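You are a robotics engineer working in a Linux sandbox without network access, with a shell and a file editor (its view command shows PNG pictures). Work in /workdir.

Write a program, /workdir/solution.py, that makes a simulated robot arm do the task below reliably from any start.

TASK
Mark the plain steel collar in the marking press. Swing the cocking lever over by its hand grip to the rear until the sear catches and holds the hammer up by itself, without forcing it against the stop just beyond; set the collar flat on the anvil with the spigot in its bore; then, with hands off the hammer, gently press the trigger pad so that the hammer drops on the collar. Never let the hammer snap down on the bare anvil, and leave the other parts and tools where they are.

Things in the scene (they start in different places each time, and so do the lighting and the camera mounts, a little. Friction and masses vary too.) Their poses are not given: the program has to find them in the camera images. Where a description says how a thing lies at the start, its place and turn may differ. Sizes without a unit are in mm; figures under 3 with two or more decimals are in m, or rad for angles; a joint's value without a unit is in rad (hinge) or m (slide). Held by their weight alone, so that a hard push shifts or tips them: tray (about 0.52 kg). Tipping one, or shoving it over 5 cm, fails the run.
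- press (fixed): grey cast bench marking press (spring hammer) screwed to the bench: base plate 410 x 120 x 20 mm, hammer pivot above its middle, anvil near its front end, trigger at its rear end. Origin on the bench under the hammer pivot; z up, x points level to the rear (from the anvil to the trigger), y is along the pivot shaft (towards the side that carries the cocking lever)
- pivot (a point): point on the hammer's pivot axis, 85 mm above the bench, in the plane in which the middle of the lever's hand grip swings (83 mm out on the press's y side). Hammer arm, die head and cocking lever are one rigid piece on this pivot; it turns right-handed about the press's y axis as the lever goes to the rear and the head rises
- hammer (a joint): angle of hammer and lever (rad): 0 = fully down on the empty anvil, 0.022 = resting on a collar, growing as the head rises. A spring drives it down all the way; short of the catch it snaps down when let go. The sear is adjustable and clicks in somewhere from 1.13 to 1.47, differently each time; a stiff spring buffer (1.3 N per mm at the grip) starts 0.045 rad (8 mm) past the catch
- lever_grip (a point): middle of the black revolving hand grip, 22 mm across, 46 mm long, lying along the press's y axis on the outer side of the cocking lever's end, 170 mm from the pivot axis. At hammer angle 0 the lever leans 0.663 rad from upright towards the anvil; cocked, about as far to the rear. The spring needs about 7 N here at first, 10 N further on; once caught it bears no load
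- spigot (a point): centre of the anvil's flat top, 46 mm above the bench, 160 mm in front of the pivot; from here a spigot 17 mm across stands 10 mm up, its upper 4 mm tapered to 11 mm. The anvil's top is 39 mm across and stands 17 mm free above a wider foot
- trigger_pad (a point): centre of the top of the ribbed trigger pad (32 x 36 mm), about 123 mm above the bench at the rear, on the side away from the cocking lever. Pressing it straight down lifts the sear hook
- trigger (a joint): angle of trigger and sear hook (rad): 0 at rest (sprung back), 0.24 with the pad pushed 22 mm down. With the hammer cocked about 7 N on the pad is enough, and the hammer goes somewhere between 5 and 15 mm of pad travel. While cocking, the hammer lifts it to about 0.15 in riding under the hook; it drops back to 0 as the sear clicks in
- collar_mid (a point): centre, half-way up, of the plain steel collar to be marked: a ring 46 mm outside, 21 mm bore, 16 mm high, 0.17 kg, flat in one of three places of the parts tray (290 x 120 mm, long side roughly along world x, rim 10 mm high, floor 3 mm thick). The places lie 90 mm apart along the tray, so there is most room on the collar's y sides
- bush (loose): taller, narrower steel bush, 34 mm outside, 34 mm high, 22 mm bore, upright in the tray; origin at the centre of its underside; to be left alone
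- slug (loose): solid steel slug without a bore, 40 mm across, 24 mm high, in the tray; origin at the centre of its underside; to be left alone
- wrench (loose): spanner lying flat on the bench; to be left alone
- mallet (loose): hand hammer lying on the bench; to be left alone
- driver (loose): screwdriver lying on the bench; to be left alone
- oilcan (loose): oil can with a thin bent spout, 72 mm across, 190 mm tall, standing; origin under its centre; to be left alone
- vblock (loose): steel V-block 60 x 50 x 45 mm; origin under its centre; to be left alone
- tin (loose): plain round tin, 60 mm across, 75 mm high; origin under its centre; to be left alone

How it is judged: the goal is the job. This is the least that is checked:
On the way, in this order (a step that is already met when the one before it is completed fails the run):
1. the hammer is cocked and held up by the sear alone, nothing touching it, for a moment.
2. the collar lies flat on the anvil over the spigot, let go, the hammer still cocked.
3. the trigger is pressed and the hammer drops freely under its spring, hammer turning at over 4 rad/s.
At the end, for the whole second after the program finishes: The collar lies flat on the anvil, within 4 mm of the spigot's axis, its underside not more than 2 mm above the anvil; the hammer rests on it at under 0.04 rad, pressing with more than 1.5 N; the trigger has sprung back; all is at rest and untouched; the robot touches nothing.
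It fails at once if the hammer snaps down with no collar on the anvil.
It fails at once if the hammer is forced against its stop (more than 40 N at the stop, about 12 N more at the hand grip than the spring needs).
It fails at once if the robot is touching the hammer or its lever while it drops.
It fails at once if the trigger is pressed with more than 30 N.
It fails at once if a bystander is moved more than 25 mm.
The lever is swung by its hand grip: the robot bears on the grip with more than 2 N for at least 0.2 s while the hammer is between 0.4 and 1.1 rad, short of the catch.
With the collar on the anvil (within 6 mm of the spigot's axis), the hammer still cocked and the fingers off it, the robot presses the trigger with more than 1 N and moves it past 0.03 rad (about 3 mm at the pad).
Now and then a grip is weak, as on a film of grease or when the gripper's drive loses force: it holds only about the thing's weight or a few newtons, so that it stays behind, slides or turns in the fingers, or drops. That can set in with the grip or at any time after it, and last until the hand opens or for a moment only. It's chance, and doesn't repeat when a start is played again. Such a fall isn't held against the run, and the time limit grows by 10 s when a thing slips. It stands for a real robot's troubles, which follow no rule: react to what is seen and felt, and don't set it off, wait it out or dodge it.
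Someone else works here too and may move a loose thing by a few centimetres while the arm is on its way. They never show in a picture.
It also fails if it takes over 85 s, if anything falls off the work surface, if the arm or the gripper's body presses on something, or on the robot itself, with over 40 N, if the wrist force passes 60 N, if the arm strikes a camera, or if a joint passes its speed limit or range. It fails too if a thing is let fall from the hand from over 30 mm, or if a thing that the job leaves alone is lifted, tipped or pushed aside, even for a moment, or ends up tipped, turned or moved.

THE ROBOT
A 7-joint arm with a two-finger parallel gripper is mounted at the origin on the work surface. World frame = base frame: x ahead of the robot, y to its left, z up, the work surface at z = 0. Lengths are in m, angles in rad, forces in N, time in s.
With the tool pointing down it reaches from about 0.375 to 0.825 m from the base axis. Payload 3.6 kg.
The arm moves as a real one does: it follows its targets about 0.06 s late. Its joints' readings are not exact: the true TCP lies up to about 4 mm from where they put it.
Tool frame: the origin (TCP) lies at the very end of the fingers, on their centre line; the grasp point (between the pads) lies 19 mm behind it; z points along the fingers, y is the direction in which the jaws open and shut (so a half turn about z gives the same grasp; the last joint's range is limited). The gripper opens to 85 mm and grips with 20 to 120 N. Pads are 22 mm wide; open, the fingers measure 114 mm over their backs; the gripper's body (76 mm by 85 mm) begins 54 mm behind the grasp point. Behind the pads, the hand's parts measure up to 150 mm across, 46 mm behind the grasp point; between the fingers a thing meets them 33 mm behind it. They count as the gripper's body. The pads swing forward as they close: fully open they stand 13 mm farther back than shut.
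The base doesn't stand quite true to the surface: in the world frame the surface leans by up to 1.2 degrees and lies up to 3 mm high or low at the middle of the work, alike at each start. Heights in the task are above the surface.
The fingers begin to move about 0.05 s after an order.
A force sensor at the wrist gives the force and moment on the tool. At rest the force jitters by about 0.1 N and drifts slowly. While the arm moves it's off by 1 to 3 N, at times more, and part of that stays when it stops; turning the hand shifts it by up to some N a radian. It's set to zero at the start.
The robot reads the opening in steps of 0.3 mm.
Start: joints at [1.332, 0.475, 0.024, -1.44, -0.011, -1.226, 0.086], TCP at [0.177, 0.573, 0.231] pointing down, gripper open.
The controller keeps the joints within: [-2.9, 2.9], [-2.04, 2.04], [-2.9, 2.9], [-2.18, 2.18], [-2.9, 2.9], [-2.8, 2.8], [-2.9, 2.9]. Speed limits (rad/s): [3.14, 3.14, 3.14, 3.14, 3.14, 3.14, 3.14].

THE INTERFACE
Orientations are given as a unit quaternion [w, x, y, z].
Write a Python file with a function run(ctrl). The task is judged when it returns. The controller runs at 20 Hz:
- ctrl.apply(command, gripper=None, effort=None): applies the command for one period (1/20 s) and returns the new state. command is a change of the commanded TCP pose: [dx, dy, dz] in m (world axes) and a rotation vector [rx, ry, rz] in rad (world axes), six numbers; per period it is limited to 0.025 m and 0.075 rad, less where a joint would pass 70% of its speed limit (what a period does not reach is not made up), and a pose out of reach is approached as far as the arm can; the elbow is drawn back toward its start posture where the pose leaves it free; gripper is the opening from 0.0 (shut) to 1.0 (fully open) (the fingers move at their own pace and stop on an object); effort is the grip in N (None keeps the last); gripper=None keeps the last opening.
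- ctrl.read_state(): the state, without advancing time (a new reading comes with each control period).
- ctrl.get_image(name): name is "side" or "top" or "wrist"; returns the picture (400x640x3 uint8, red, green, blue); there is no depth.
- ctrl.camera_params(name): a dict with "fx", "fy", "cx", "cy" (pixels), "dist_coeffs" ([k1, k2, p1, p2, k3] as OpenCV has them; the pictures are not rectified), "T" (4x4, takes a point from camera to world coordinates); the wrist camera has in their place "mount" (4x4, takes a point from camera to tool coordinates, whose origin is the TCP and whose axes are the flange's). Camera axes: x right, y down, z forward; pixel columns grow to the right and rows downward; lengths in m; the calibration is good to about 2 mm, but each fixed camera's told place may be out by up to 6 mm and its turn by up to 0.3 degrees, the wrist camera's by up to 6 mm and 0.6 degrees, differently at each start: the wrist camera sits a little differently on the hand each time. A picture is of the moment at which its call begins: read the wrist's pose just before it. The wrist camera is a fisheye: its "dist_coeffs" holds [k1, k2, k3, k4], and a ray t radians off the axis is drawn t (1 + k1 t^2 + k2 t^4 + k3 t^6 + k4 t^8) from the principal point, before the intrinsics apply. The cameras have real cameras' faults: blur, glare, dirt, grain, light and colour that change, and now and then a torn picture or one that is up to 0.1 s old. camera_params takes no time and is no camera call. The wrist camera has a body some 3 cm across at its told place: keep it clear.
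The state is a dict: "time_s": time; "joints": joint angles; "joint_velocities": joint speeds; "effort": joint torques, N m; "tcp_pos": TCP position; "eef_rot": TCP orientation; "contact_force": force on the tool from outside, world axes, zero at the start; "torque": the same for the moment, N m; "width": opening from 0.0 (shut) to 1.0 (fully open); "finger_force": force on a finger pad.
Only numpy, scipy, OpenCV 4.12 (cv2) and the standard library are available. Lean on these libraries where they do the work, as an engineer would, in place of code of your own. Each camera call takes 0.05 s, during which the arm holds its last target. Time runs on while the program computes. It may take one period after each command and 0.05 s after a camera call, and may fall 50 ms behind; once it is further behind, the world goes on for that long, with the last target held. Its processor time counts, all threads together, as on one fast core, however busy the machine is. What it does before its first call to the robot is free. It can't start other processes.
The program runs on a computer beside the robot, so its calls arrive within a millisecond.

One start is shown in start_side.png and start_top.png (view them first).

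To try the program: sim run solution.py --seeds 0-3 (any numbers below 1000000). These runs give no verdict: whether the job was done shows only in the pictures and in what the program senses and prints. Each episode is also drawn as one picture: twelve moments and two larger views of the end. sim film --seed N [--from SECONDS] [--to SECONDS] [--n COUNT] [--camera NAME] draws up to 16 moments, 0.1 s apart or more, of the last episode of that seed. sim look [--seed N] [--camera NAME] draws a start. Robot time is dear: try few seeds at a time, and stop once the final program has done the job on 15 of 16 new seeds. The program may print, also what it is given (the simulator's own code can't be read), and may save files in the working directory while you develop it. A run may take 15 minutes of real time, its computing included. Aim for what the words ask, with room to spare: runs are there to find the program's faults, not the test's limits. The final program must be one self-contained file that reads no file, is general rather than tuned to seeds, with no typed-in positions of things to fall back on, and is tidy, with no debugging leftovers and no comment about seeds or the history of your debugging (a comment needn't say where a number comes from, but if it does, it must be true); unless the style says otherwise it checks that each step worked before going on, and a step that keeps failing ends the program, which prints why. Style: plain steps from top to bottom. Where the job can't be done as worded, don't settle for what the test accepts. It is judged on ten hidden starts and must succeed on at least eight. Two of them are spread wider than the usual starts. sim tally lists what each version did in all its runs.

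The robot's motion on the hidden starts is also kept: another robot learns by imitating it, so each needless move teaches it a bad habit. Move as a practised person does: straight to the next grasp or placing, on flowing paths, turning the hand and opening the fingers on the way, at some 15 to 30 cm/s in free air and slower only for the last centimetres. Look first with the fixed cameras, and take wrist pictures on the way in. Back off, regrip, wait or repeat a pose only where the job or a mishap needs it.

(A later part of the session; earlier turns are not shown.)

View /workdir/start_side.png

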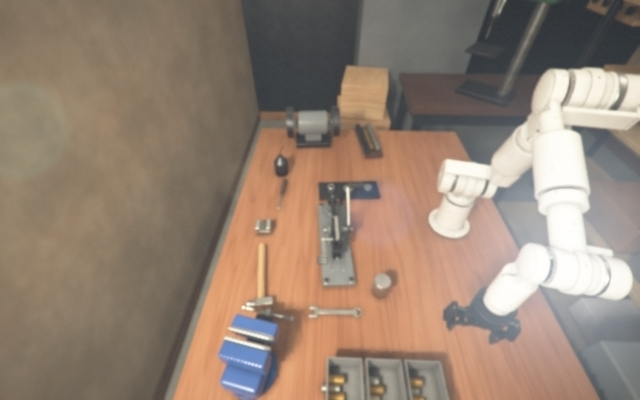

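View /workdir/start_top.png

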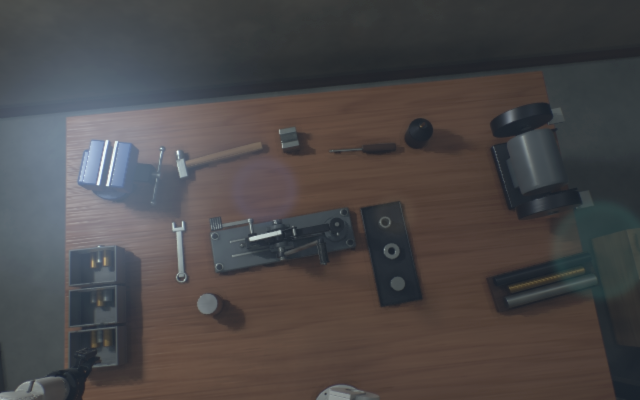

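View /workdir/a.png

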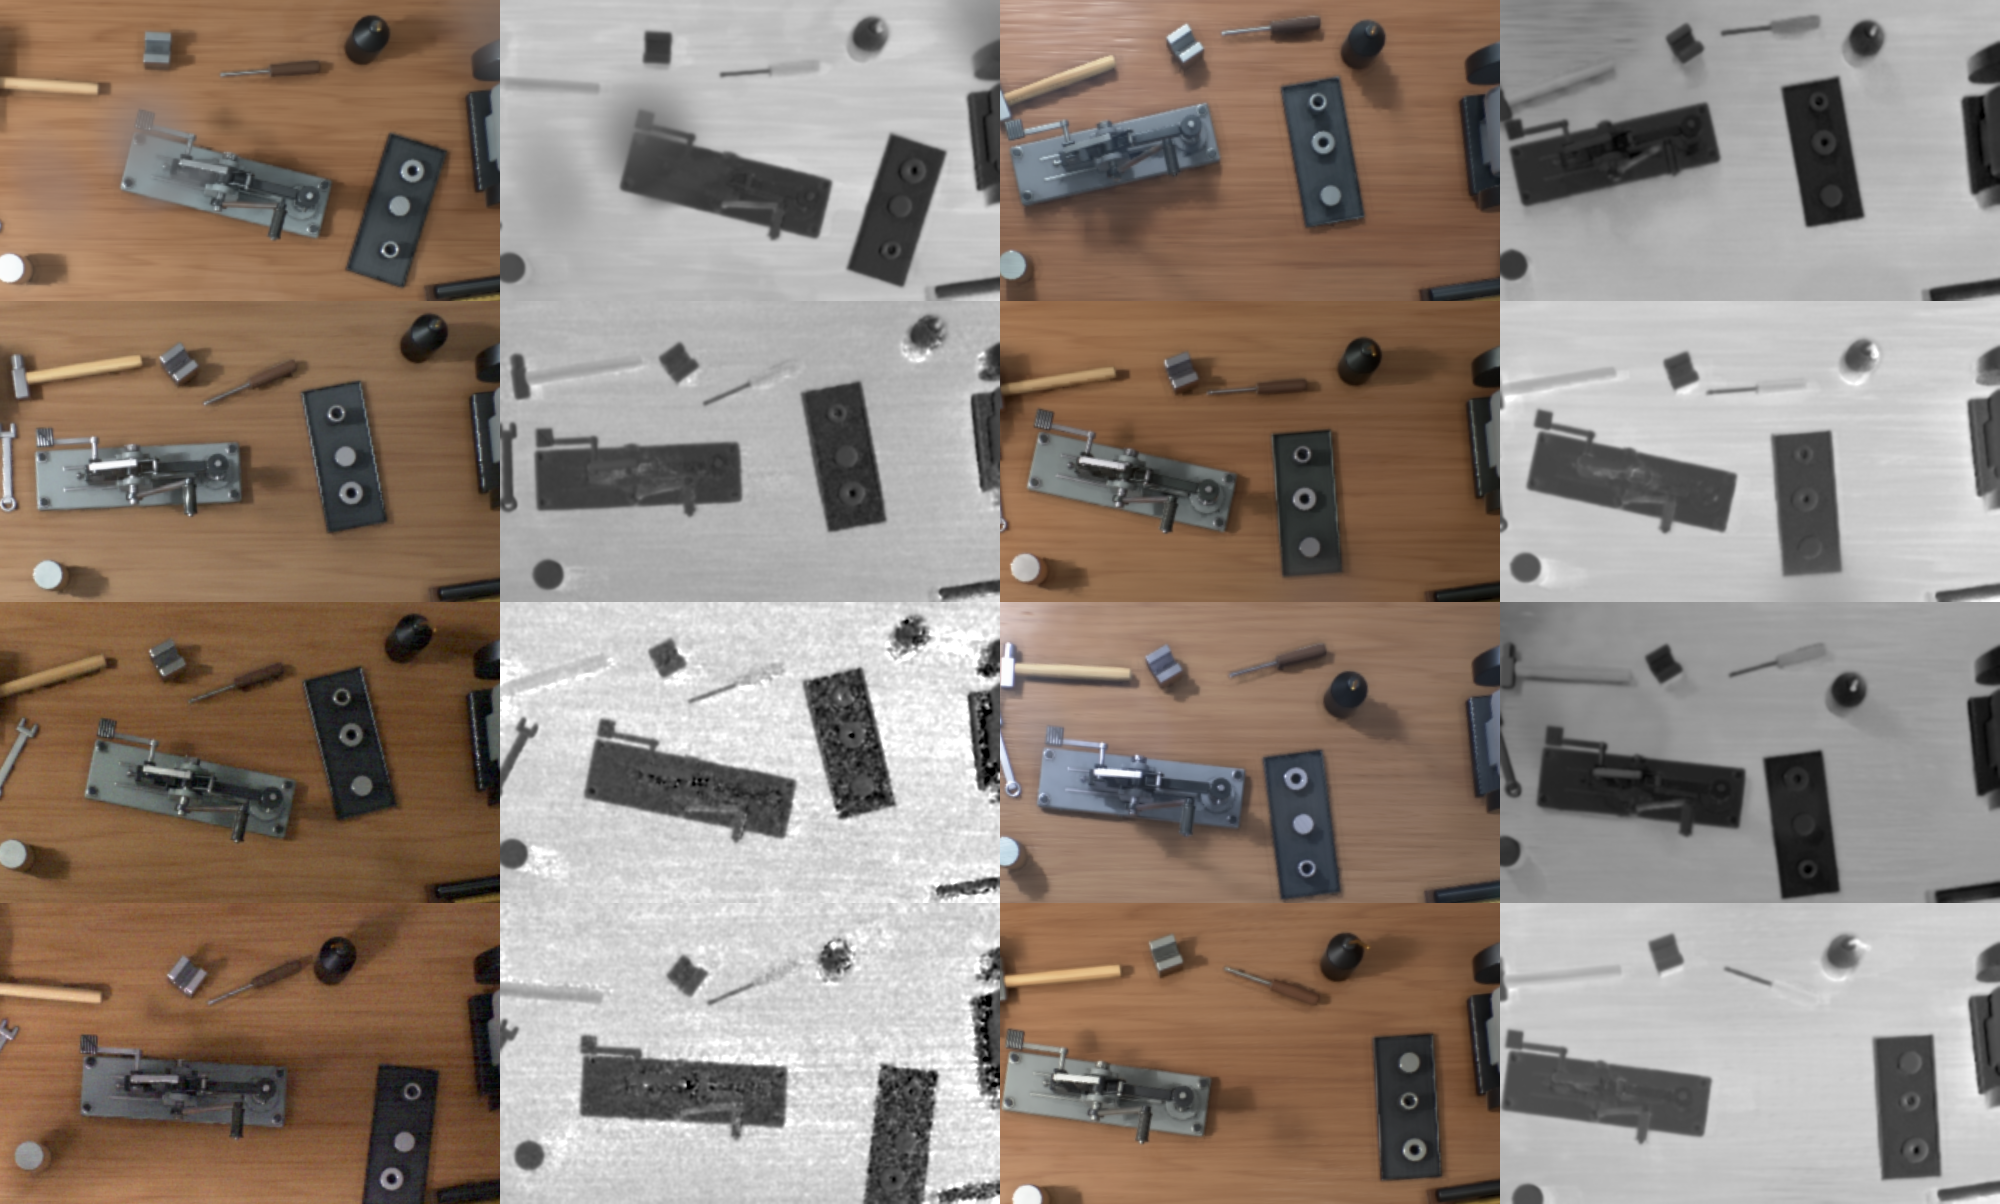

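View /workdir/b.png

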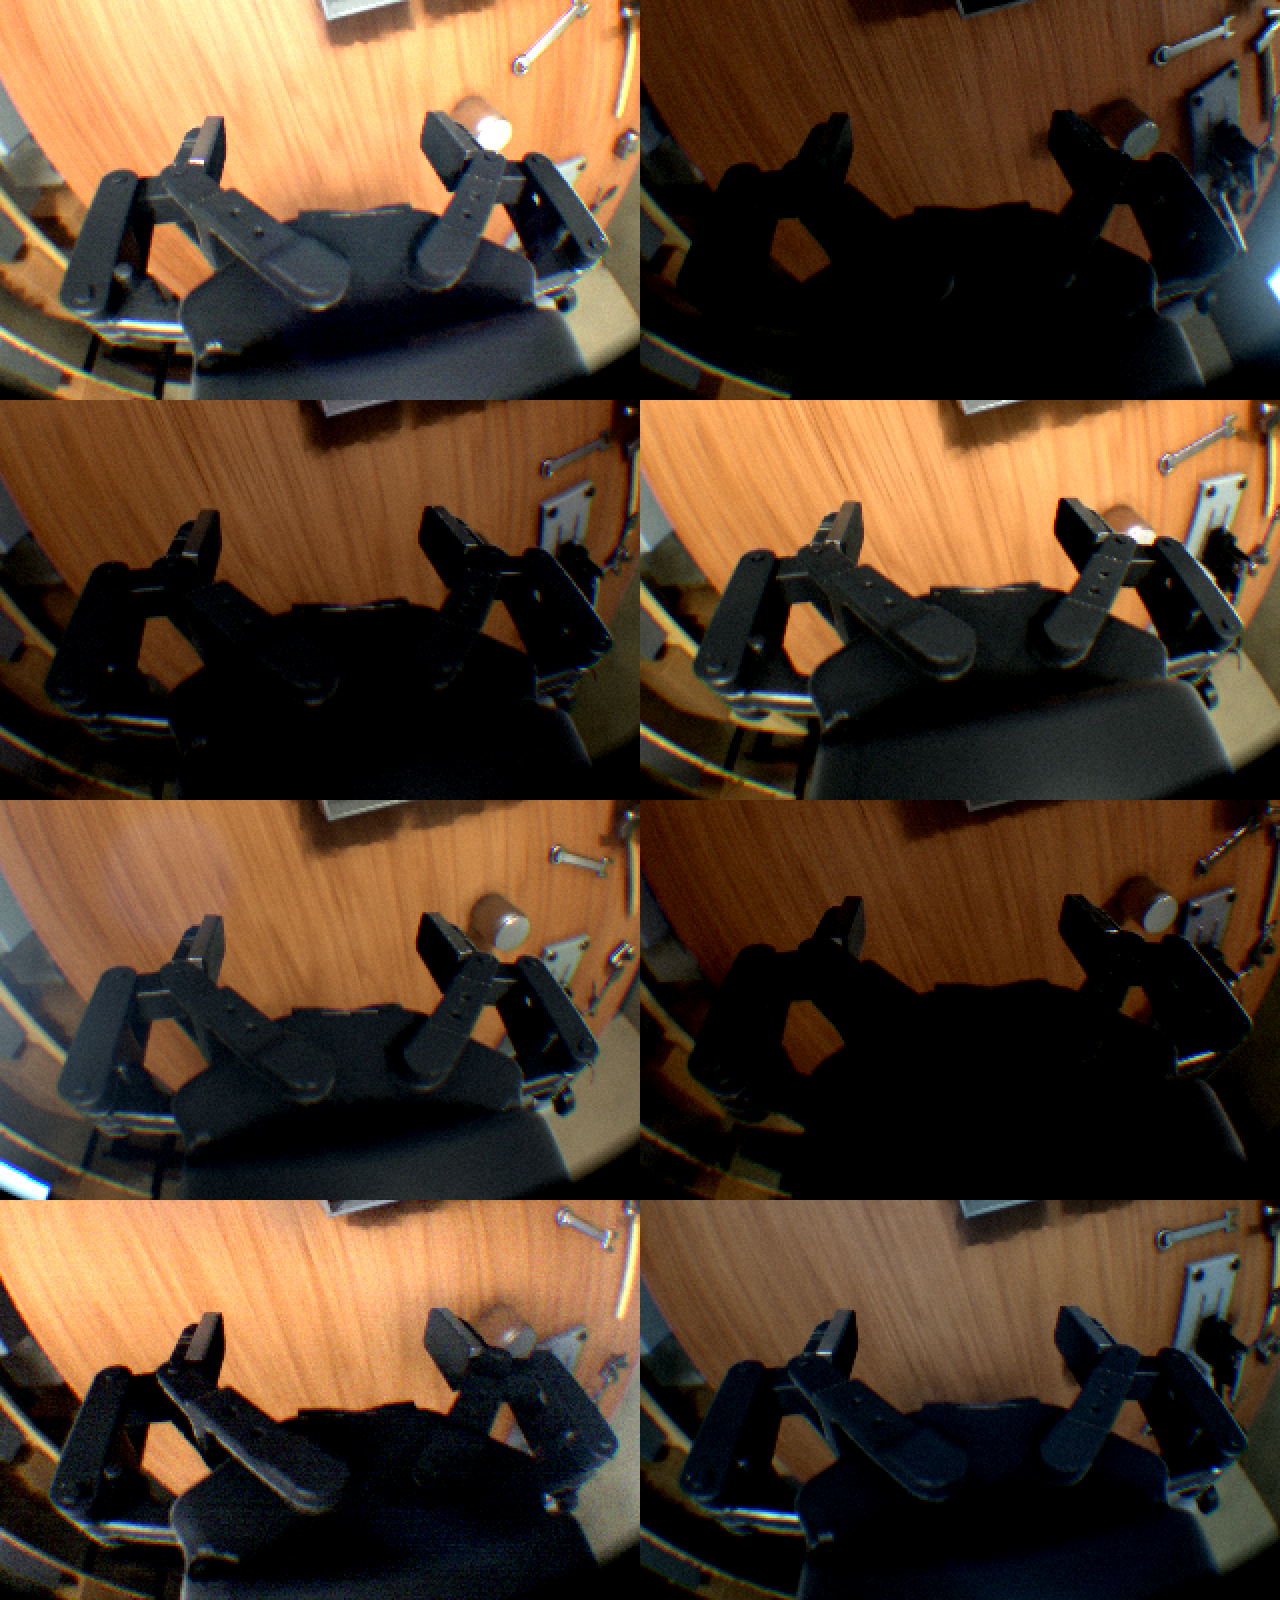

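```bash
cd /workdir; cat > lib0.py <<'E'
import numpy as np, cv2, pickle, os, time
from scipy.spatial.transform import Rotation as Rot
def proj(p,P,T=None):
    T=p['T'] if T is None else T
    c=(P-T[:3,3])@T[:3,:3]
    if 'mount' in p:
        r=np.hypot(c[...,0],c[...,1])+1e-12; t=np.arctan2(r,c[...,2]); k=p['dist_coeffs']; t2=t*t
        s=t*(1+t2*(k[0]+t2*(k[1]+t2*(k[2]+t2*k[3]))))/r
    else: s=1/c[...,2]
    return np.stack([c[...,0]*s*p['fx']+p['cx'],c[...,1]*s*p['fy']+p['cy']],-1)
def find_rect(img,p,L,W,z,yaw0):
    res=.005
    xs=np.arange(0.15,1.0,res); ys=np.arange(-0.7,0.55,res)
    X,Y=np.meshgrid(xs,ys); uv=proj(p,np.stack([X,Y,0*X+z],-1)).astype('f4')
    g=cv2.GaussianBlur(img.astype('f4'),(0,0),1)
    ch=(g[...,0]-g[...,2])/(g[...,0]+g[...,2]+10)
    m=cv2.remap(ch,uv,None,cv2.INTER_LINEAR)
    best=(-9,)
    k=np.arange(-50,51)*res; KX,KY=np.meshgrid(k,k)
    for yaw in yaw0+np.radians(np.arange(-45,46,3)):
        a=np.abs(KX*np.cos(yaw)+KY*np.sin(yaw))-L/2; b=np.abs(-KX*np.sin(yaw)+KY*np.cos(yaw))-W/2
        d=np.maximum(a,b); ker=np.clip(d/res,-1,1)*(np.abs(d)<.015)
        ker=np.where(ker>0,ker/ker[ker>0].sum(),ker/-ker[ker<0].sum())
        s=cv2.filter2D(m,-1,ker.astype('f4'))
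        _,v,_,l=cv2.minMaxLoc(s)
        if v>best[0]: best=(v,xs[l[0]],ys[l[1]],yaw)
    return best
def down(yaw): return Rot.from_euler('z',yaw)*Rot.from_euler('x',np.pi)
class Arm:
    def __init__(s,c):
        s.c=c; s.s=c.read_state(); s.p=s.s['tcp_pos'].copy(); s.R=s.rot(); s.log=[]; s.pics=[]; s.tag=''
    def rot(s): return Rot.from_quat(s.s['eef_rot'],scalar_first=True)
    def step(s,p,R,g=None,e=None):
        s.s=s.c.apply(np.r_[p-s.p,(R*s.R.inv()).as_rotvec()],g,e); s.p=np.array(p); s.R=R
        s.log.append(dict(s.s,cmd=s.p.copy(),cq=R.as_quat(),tag=s.tag))
    def move(s,p,R,v=.25,g=None,e=None):
        p0,R0=s.p.copy(),s.R; rv=(R*R0.inv()).as_rotvec()
        n=int(max(np.linalg.norm(p-p0)/v*1.5,np.linalg.norm(rv)/1.0*1.5,.3)*20)
        for i in range(1,n+1):
            u=i/n; u=u*u*(3-2*u); s.step(p0+(p-p0)*u,Rot.from_rotvec(rv*u)*R0,g,e)
    def wait(s,n,g=None,e=None):
        for i in range(n): s.step(s.p,s.R,g,e)
    def pic(s,n='wrist'):
        st=s.c.read_state(); s.pics.append((n,st,s.c.get_image(n),s.tag))
    def save(s,name):
        pickle.dump(dict(log=s.log,pics=s.pics,cams={n:s.c.camera_params(n) for n in ['top','side','wrist']},extra=getattr(s,'extra',None)),open('/workdir/d/'+name+'.pkl','wb'))
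E
cat > t.py <<'E'
from lib0 import *
import glob
for f in sorted(glob.glob('d/s*.pkl')):
    o=pickle.load(open(f,'rb')); p,im=o['top']; t=time.process_time()
    print(np.round(find_rect(im[0],p,.41,.12,.02,np.pi/2),3),np.round(find_rect(im[0],p,.29,.12,.01,0),3),time.process_time()-t)
E
python3 t.py
cat lib0.py > probe1.py; cat >> probe1.py <<'E'
def run(c):
    a=Arm(c); a.pic('top'); a.pic(); a.pic('side')
    _,x,y,yaw=find_rect(a.pics[0][2],c.camera_params('top'),.41,.12,.02,np.pi/2)
    a.extra=(x,y,yaw); a.s=c.read_state()
    Rp=Rot.from_euler('z',yaw); P=lambda *q: np.array([x,y,0])+Rp.apply(q)
    R=down(yaw-np.pi/2)
    a.move(np.array([.3,.45,.32]),down(.8))
    for q,Rq in [((.1,.12,.32),R),((0,.1,.30),R),((-.1,.083,.29),R),((-.14,.083,.27),Rp*Rot.from_euler('y',-.5)*Rp.inv()*R),((-.24,.05,.28),R),((-.26,.05,.12),R),((-.2,.2,.14),R),((0,.2,.14),R),((.17,.15,.14),R),((.19,0,.2),R),((.19,-.08,.18),R)]:
        a.move(P(*q),Rq); a.wait(5); a.pic()
    a.pic('side');a.pic('top')
    for g in (.75,.5,.25,0):
        a.wait(12,g); a.pic()
    a.save('e1')
E
sim run probe1.py --seeds 3
```

```text
[ 0.24   0.53  -0.05   1.309] [ 0.324  0.48  -0.395 -0.314] 0.293019374
[0.221 0.59  0.17  1.78 ] [ 0.31   0.6   -0.245  0.157] 0.2943144259999999
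[0.236 0.55  0.125 1.623] [ 0.28   0.59  -0.29   0.209] 0.27126349400000005
[0.267 0.54  0.14  1.361] [ 0.266  0.495 -0.215  0.105] 0.2797480910000001
[0.299 0.525 0.02  1.361] [ 0.363  0.62  -0.3    0.262] 0.27100807400000004
[0.202 0.53  0.12  1.466] [ 0.27   0.455 -0.205  0.105] 0.30728240000000007
[0.31  0.525 0.035 1.518] [ 0.325  0.43  -0.405 -0.105] 0.3013397740000001
[0.238 0.52  0.19  1.466] [ 0.293  0.495 -0.415  0.052] 0.29219647199999965
seed 3: ran (18.38 s, 0.08 s of it while the program computed)
  peaks (forces smoothed over 0.04 s; joint_speed as a share of its limit): {'wrist_N': 2.68, 'joint_speed': 0.37}
seed 3 drawn, picture: /workdir/pics/film_9_3.png
1 run
```

```bash
cd /workdir; cat > t.py <<'E'
from lib0 import *
o=pickle.load(open('d/e1.pkl','rb'))
W=[p for p in o['pics'] if p[0]=='wrist']
ims=[p[2][:,:,::-1] for p in W]
cv2.imwrite('a.png',np.vstack([np.hstack(ims[i:i+3]) for i in range(1,16,3)]))
for l in o['log'][::6]: print(round(l['time_s'],2),np.round((l['tcp_pos']-l['cmd'])*1e3,1),np.round((Rot.from_quat(l['eef_rot'],scalar_first=True)*Rot.from_quat(l['cq']).inv()).as_rotvec(),3),np.round(l['contact_force'],1),round(l['width'],3),np.round(l['joints'],2))
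E
python3 t.py
```

View /workdir/a.png

View /workdir/pics/film_9_3.png

```text
0.28 [-0.8  0.7 -0.4] [0.    0.    0.003] [-0.6  0.1 -0.4] 1.001 [ 1.34  0.48  0.03 -1.44 -0.01 -1.23  0.09]
0.58 [-3.9  8.3 -3. ] [ 0.006 -0.004  0.022] [-1.   1.6 -0.2] 1.001 [ 1.31  0.44 -0.   -1.45  0.   -1.24  0.11]
0.88 [-3.9  7.9 -4.3] [ 0.003 -0.003  0.023] [ 0.4  1.1 -0.2] 1.001 [ 1.24  0.39 -0.06 -1.46  0.02 -1.3   0.17]
1.18 [-0.4  3.6 -2.7] [ 0.    -0.002  0.01 ] [ 0.3 -1.3 -0.6] 1.001 [ 1.17  0.35 -0.1  -1.44  0.03 -1.36  0.22]
1.48 [3.3 2.3 1.7] [ 0.003 -0.004 -0.002] [ 0.4 -0.7 -1.2] 1.001 [ 1.14  0.33 -0.11 -1.43  0.04 -1.38  0.24]
1.78 [-1.6 10.9  2.1] [ 0.005 -0.006  0.024] [ 0.1 -0.2 -0.7] 1.001 [ 1.11  0.31 -0.13 -1.46  0.04 -1.37  0.28]
2.08 [-1.7 11.6  1.8] [ 0.002 -0.005  0.029] [-1.1 -0.4  0.4] 1.001 [ 1.04  0.27 -0.19 -1.52  0.05 -1.35  0.34]
2.38 [-1.5 10.4  1.7] [ 0.    -0.005  0.026] [-0.6 -0.5  1. ] 1.001 [ 0.95  0.25 -0.25 -1.55  0.06 -1.35  0.4 ]
2.68 [1.4 3.3 1.9] [-0.001 -0.003  0.007] [ 0.5 -1.4 -1.4] 1.001 [ 0.85  0.25 -0.29 -1.56  0.07 -1.35  0.44]
2.98 [ 4.3 -0.9  1.8] [ 0.001 -0.004 -0.011] [ 0.4 -1.8 -0.5] 1.001 [ 0.8   0.25 -0.29 -1.56  0.07 -1.34  0.46]
3.33 [1.  9.2 2.2] [ 0.    -0.004  0.002] [-0.3 -0.7 -0.1] 1.001 [ 0.79  0.24 -0.27 -1.57  0.06 -1.34  0.46]
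3.63 [ 1.3 15.2  3.9] [-0.001 -0.009  0.004] [ 0.7 -1.8 -0.6] 1.001 [ 0.68  0.23 -0.28 -1.61  0.06 -1.3   0.33]
3.93 [ 4.3 -1.5  1.7] [-0.002 -0.005 -0.009] [ 0.6 -2.4  0.1] 1.001 [ 0.59  0.23 -0.28 -1.63  0.06 -1.29  0.25]
4.28 [ 1.6 11.3  2.1] [ 0.001 -0.004  0.   ] [ 0.2 -0.4 -0.1] 1.001 [ 0.56  0.23 -0.27 -1.63  0.06 -1.28  0.24]
4.58 [ 0.5 11.4  4.1] [-0.001 -0.008 -0.003] [ 0.5 -1.1  0.4] 1.001 [ 0.43  0.24 -0.28 -1.64  0.07 -1.27  0.09]
4.88 [3.  0.1 1.5] [ 0.001 -0.006 -0.006] [ 0.1 -0.2 -1.4] 1.001 [ 0.36  0.25 -0.27 -1.64  0.07 -1.26  0.03]
5.23 [3.8 6.6 3.1] [-0.039 -0.008  0.001] [-0.3 -1.7  0.4] 1.001 [ 0.3   0.25 -0.25 -1.63  0.13 -1.27 -0.04]
5.53 [4.9 4.2 3.4] [-0.053 -0.009 -0.008] [-0.  -1.  -0.8] 1.001 [ 0.02  0.3  -0.22 -1.6   0.41 -1.35 -0.35]
5.83 [ 4.1 -5.4  0.4] [-0.008 -0.003 -0.017] [-0.2 -2.4 -0. ] 1.001 [-0.14  0.35 -0.18 -1.59  0.53 -1.42 -0.48]
6.18 [ 0.6  6.  -0.9] [ 0.029  0.005 -0.009] [-0.3 -1.5 -1.3] 1.001 [-0.15  0.34 -0.15 -1.59  0.5  -1.41 -0.46]
6.48 [-1.  12.8 -1.1] [ 0.058  0.003 -0.011] [ 0.1 -1.6  0. ] 1.001 [-0.07  0.33 -0.16 -1.54  0.26 -1.33 -0.33]
6.78 [3.1 4.3 2.3] [ 0.007 -0.007 -0.007] [ 0.8 -0.9 -0.7] 1.001 [-0.    0.34 -0.18 -1.53  0.07 -1.28 -0.24]
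7.13 [ 3.7 -0.2  6.4] [ 0.    -0.006 -0.01 ] [ 0.8 -1.3 -0.4] 1.001 [-0.02  0.34 -0.16 -1.53  0.06 -1.27 -0.23]
7.43 [ 5.1  4.7 14.8] [-0.003 -0.005 -0.   ] [ 0.4 -1.4 -0.6] 1.001 [-0.03  0.37 -0.15 -1.61  0.06 -1.16 -0.25]
7.73 [ 4.8  3.6 12.8] [-0.002 -0.004 -0.001] [ 0.2 -2.  -0.4] 1.001 [-0.06  0.45 -0.14 -1.7   0.07 -0.99 -0.27]
8.03 [3.8 0.  1.7] [-0.001 -0.003 -0.007] [-0.1 -1.9 -0.7] 1.001 [-0.08  0.5  -0.13 -1.74  0.08 -0.91 -0.29]
8.38 [ 8.2 -0.6 -0.8] [-0.001 -0.006 -0.006] [ 1.8 -2.5  0. ] 1.001 [-0.09  0.5  -0.12 -1.75  0.07 -0.9  -0.28]
8.68 [16.2 -3.3 -1.4] [ 0.    -0.005 -0.007] [ 1.  -1.9  0.2] 1.001 [-0.05  0.41 -0.13 -1.87  0.07 -0.86 -0.27]
8.98 [13.4 -2.3 -0.5] [ 0.001 -0.002 -0.007] [ 1.3 -2.5 -0.6] 1.001 [ 0.01  0.28 -0.16 -2.04  0.06 -0.83 -0.23]
9.28 [4.3 3.  1.4] [ 0.    -0.004 -0.   ] [-0.7 -1.4 -0.3] 1.001 [ 0.07  0.2  -0.19 -2.12  0.05 -0.81 -0.21]
9.63 [ 4.1 -3.1  1.3] [-0.001 -0.005 -0.01 ] [ 0.1 -1.3 -0.4] 1.001 [ 0.06  0.2  -0.19 -2.12  0.05 -0.81 -0.2 ]
9.93 [  4.4 -12.7   1.3] [-0.001 -0.006 -0.014] [-0.8 -2.6  0.3] 1.001 [ 0.16  0.19 -0.18 -2.15  0.05 -0.81 -0.09]
10.23 [  5.  -13.9   1.4] [-0.001 -0.006 -0.012] [ 0.2 -3.  -0.3] 1.001 [ 0.35  0.17 -0.17 -2.16  0.04 -0.8   0.12]
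10.53 [ 2.1 -7.3  1.4] [ 0.    -0.005 -0.004] [-0.2 -1.   0. ] 1.001 [ 0.49  0.17 -0.12 -2.16  0.02 -0.81  0.31]
10.83 [2.8 1.  1.7] [ 0.    -0.006 -0.004] [-0.3 -1.3 -0.3] 1.001 [ 0.53  0.18 -0.1  -2.15  0.02 -0.81  0.37]
11.18 [ 3.3 -7.   1.5] [-0.001 -0.005 -0.013] [-0.1 -1.3 -0.5] 1.001 [ 0.53  0.19 -0.1  -2.14  0.02 -0.81  0.38]
11.48 [  1.4 -11.9   1.4] [ 0.    -0.005 -0.009] [-1.3 -1.3 -1.1] 1.001 [ 0.61  0.24 -0.07 -2.07  0.02 -0.83  0.49]
11.78 [ 1.3 -9.9  1.3] [ 0.    -0.005 -0.007] [-0.8 -1.5 -1.2] 1.001 [ 0.69  0.31 -0.03 -1.96  0.01 -0.87  0.61]
12.08 [3.3 1.  1.2] [ 0.001 -0.006 -0.004] [ 0.2 -0.7 -0.5] 1.001 [ 0.73  0.37 -0.01 -1.88  0.   -0.89  0.68]
12.43 [2.8 0.5 1.3] [-0.002 -0.005 -0.005] [-0.2 -1.4 -0.7] 1.001 [ 0.74  0.37 -0.02 -1.87  0.   -0.9   0.68]
12.73 [-7.7 -1.5 -2.7] [-0.002 -0.003 -0.006] [ 0.1 -0.7 -0.9] 1.001 [ 0.7   0.41 -0.01 -1.77  0.   -0.97  0.64]
13.03 [-7.7 -1.3 -3. ] [-0.001 -0.003 -0.005] [ 0.6 -1.6  0.2] 1.001 [ 0.63  0.49  0.01 -1.56 -0.01 -1.1   0.59]
13.33 [ 5.8 -4.6  0.5] [-0.    -0.007 -0.015] [ 0.9 -2.5  0.4] 1.001 [ 0.58  0.55  0.03 -1.4  -0.02 -1.18  0.57]
13.68 [-0.1  2.1  1.8] [-0.002 -0.003 -0.002] [ 0.1 -1.7 -0.5] 1.001 [ 0.58  0.55  0.03 -1.4  -0.02 -1.19  0.57]
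13.98 [-8.8  2.3  4.5] [-0.001 -0.004 -0.002] [-1.1 -0.9 -0.1] 1.001 [ 0.53  0.66  0.06 -1.24 -0.04 -1.24  0.54]
14.28 [3.3 0.9 0.8] [-0.001 -0.002 -0.005] [ 0.4 -1.4 -0.3] 1.001 [ 0.5   0.7   0.07 -1.18 -0.05 -1.26  0.53]
14.73 [4.1 0.1 0.7] [-0.001 -0.003 -0.007] [-0.4 -1.1 -0.4] 0.75 [ 0.5   0.7   0.07 -1.18 -0.05 -1.26  0.53]
15.03 [ 4.9 -0.7  0.8] [-0.001 -0.005 -0.009] [-0.3 -1.6 -0.8] 0.75 [ 0.5   0.7   0.07 -1.18 -0.05 -1.26  0.53]
15.38 [4.8 0.2 1.9] [-0.    -0.006 -0.007] [ 0.2 -1.4 -0.3] 0.499 [ 0.5   0.7   0.08 -1.18 -0.06 -1.26  0.53]
15.68 [4.1 0.5 1.6] [-0.    -0.005 -0.006] [ 0.3 -1.5 -0.4] 0.499 [ 0.5   0.7   0.08 -1.18 -0.06 -1.26  0.53]
16.03 [3.9 0.9 1.5] [-0.    -0.005 -0.006] [ 0.2 -1.7 -0.4] 0.251 [ 0.5   0.7   0.08 -1.18 -0.06 -1.26  0.53]
16.33 [3.7 1.3 1.5] [-0.001 -0.005 -0.005] [ 0.3 -1.7 -0.2] 0.251 [ 0.5   0.7   0.08 -1.18 -0.06 -1.26  0.53]
16.68 [3.5 1.5 1.5] [-0.001 -0.005 -0.005] [ 0.1 -1.7 -0.4] 0.0 [ 0.5   0.7   0.08 -1.18 -0.06 -1.26  0.53]
16.98 [3.9 0.8 1.5] [-0.    -0.005 -0.006] [-0.2 -1.5 -0.5] 0.0 [ 0.5   0.7   0.08 -1.18 -0.06 -1.26  0.53]
```

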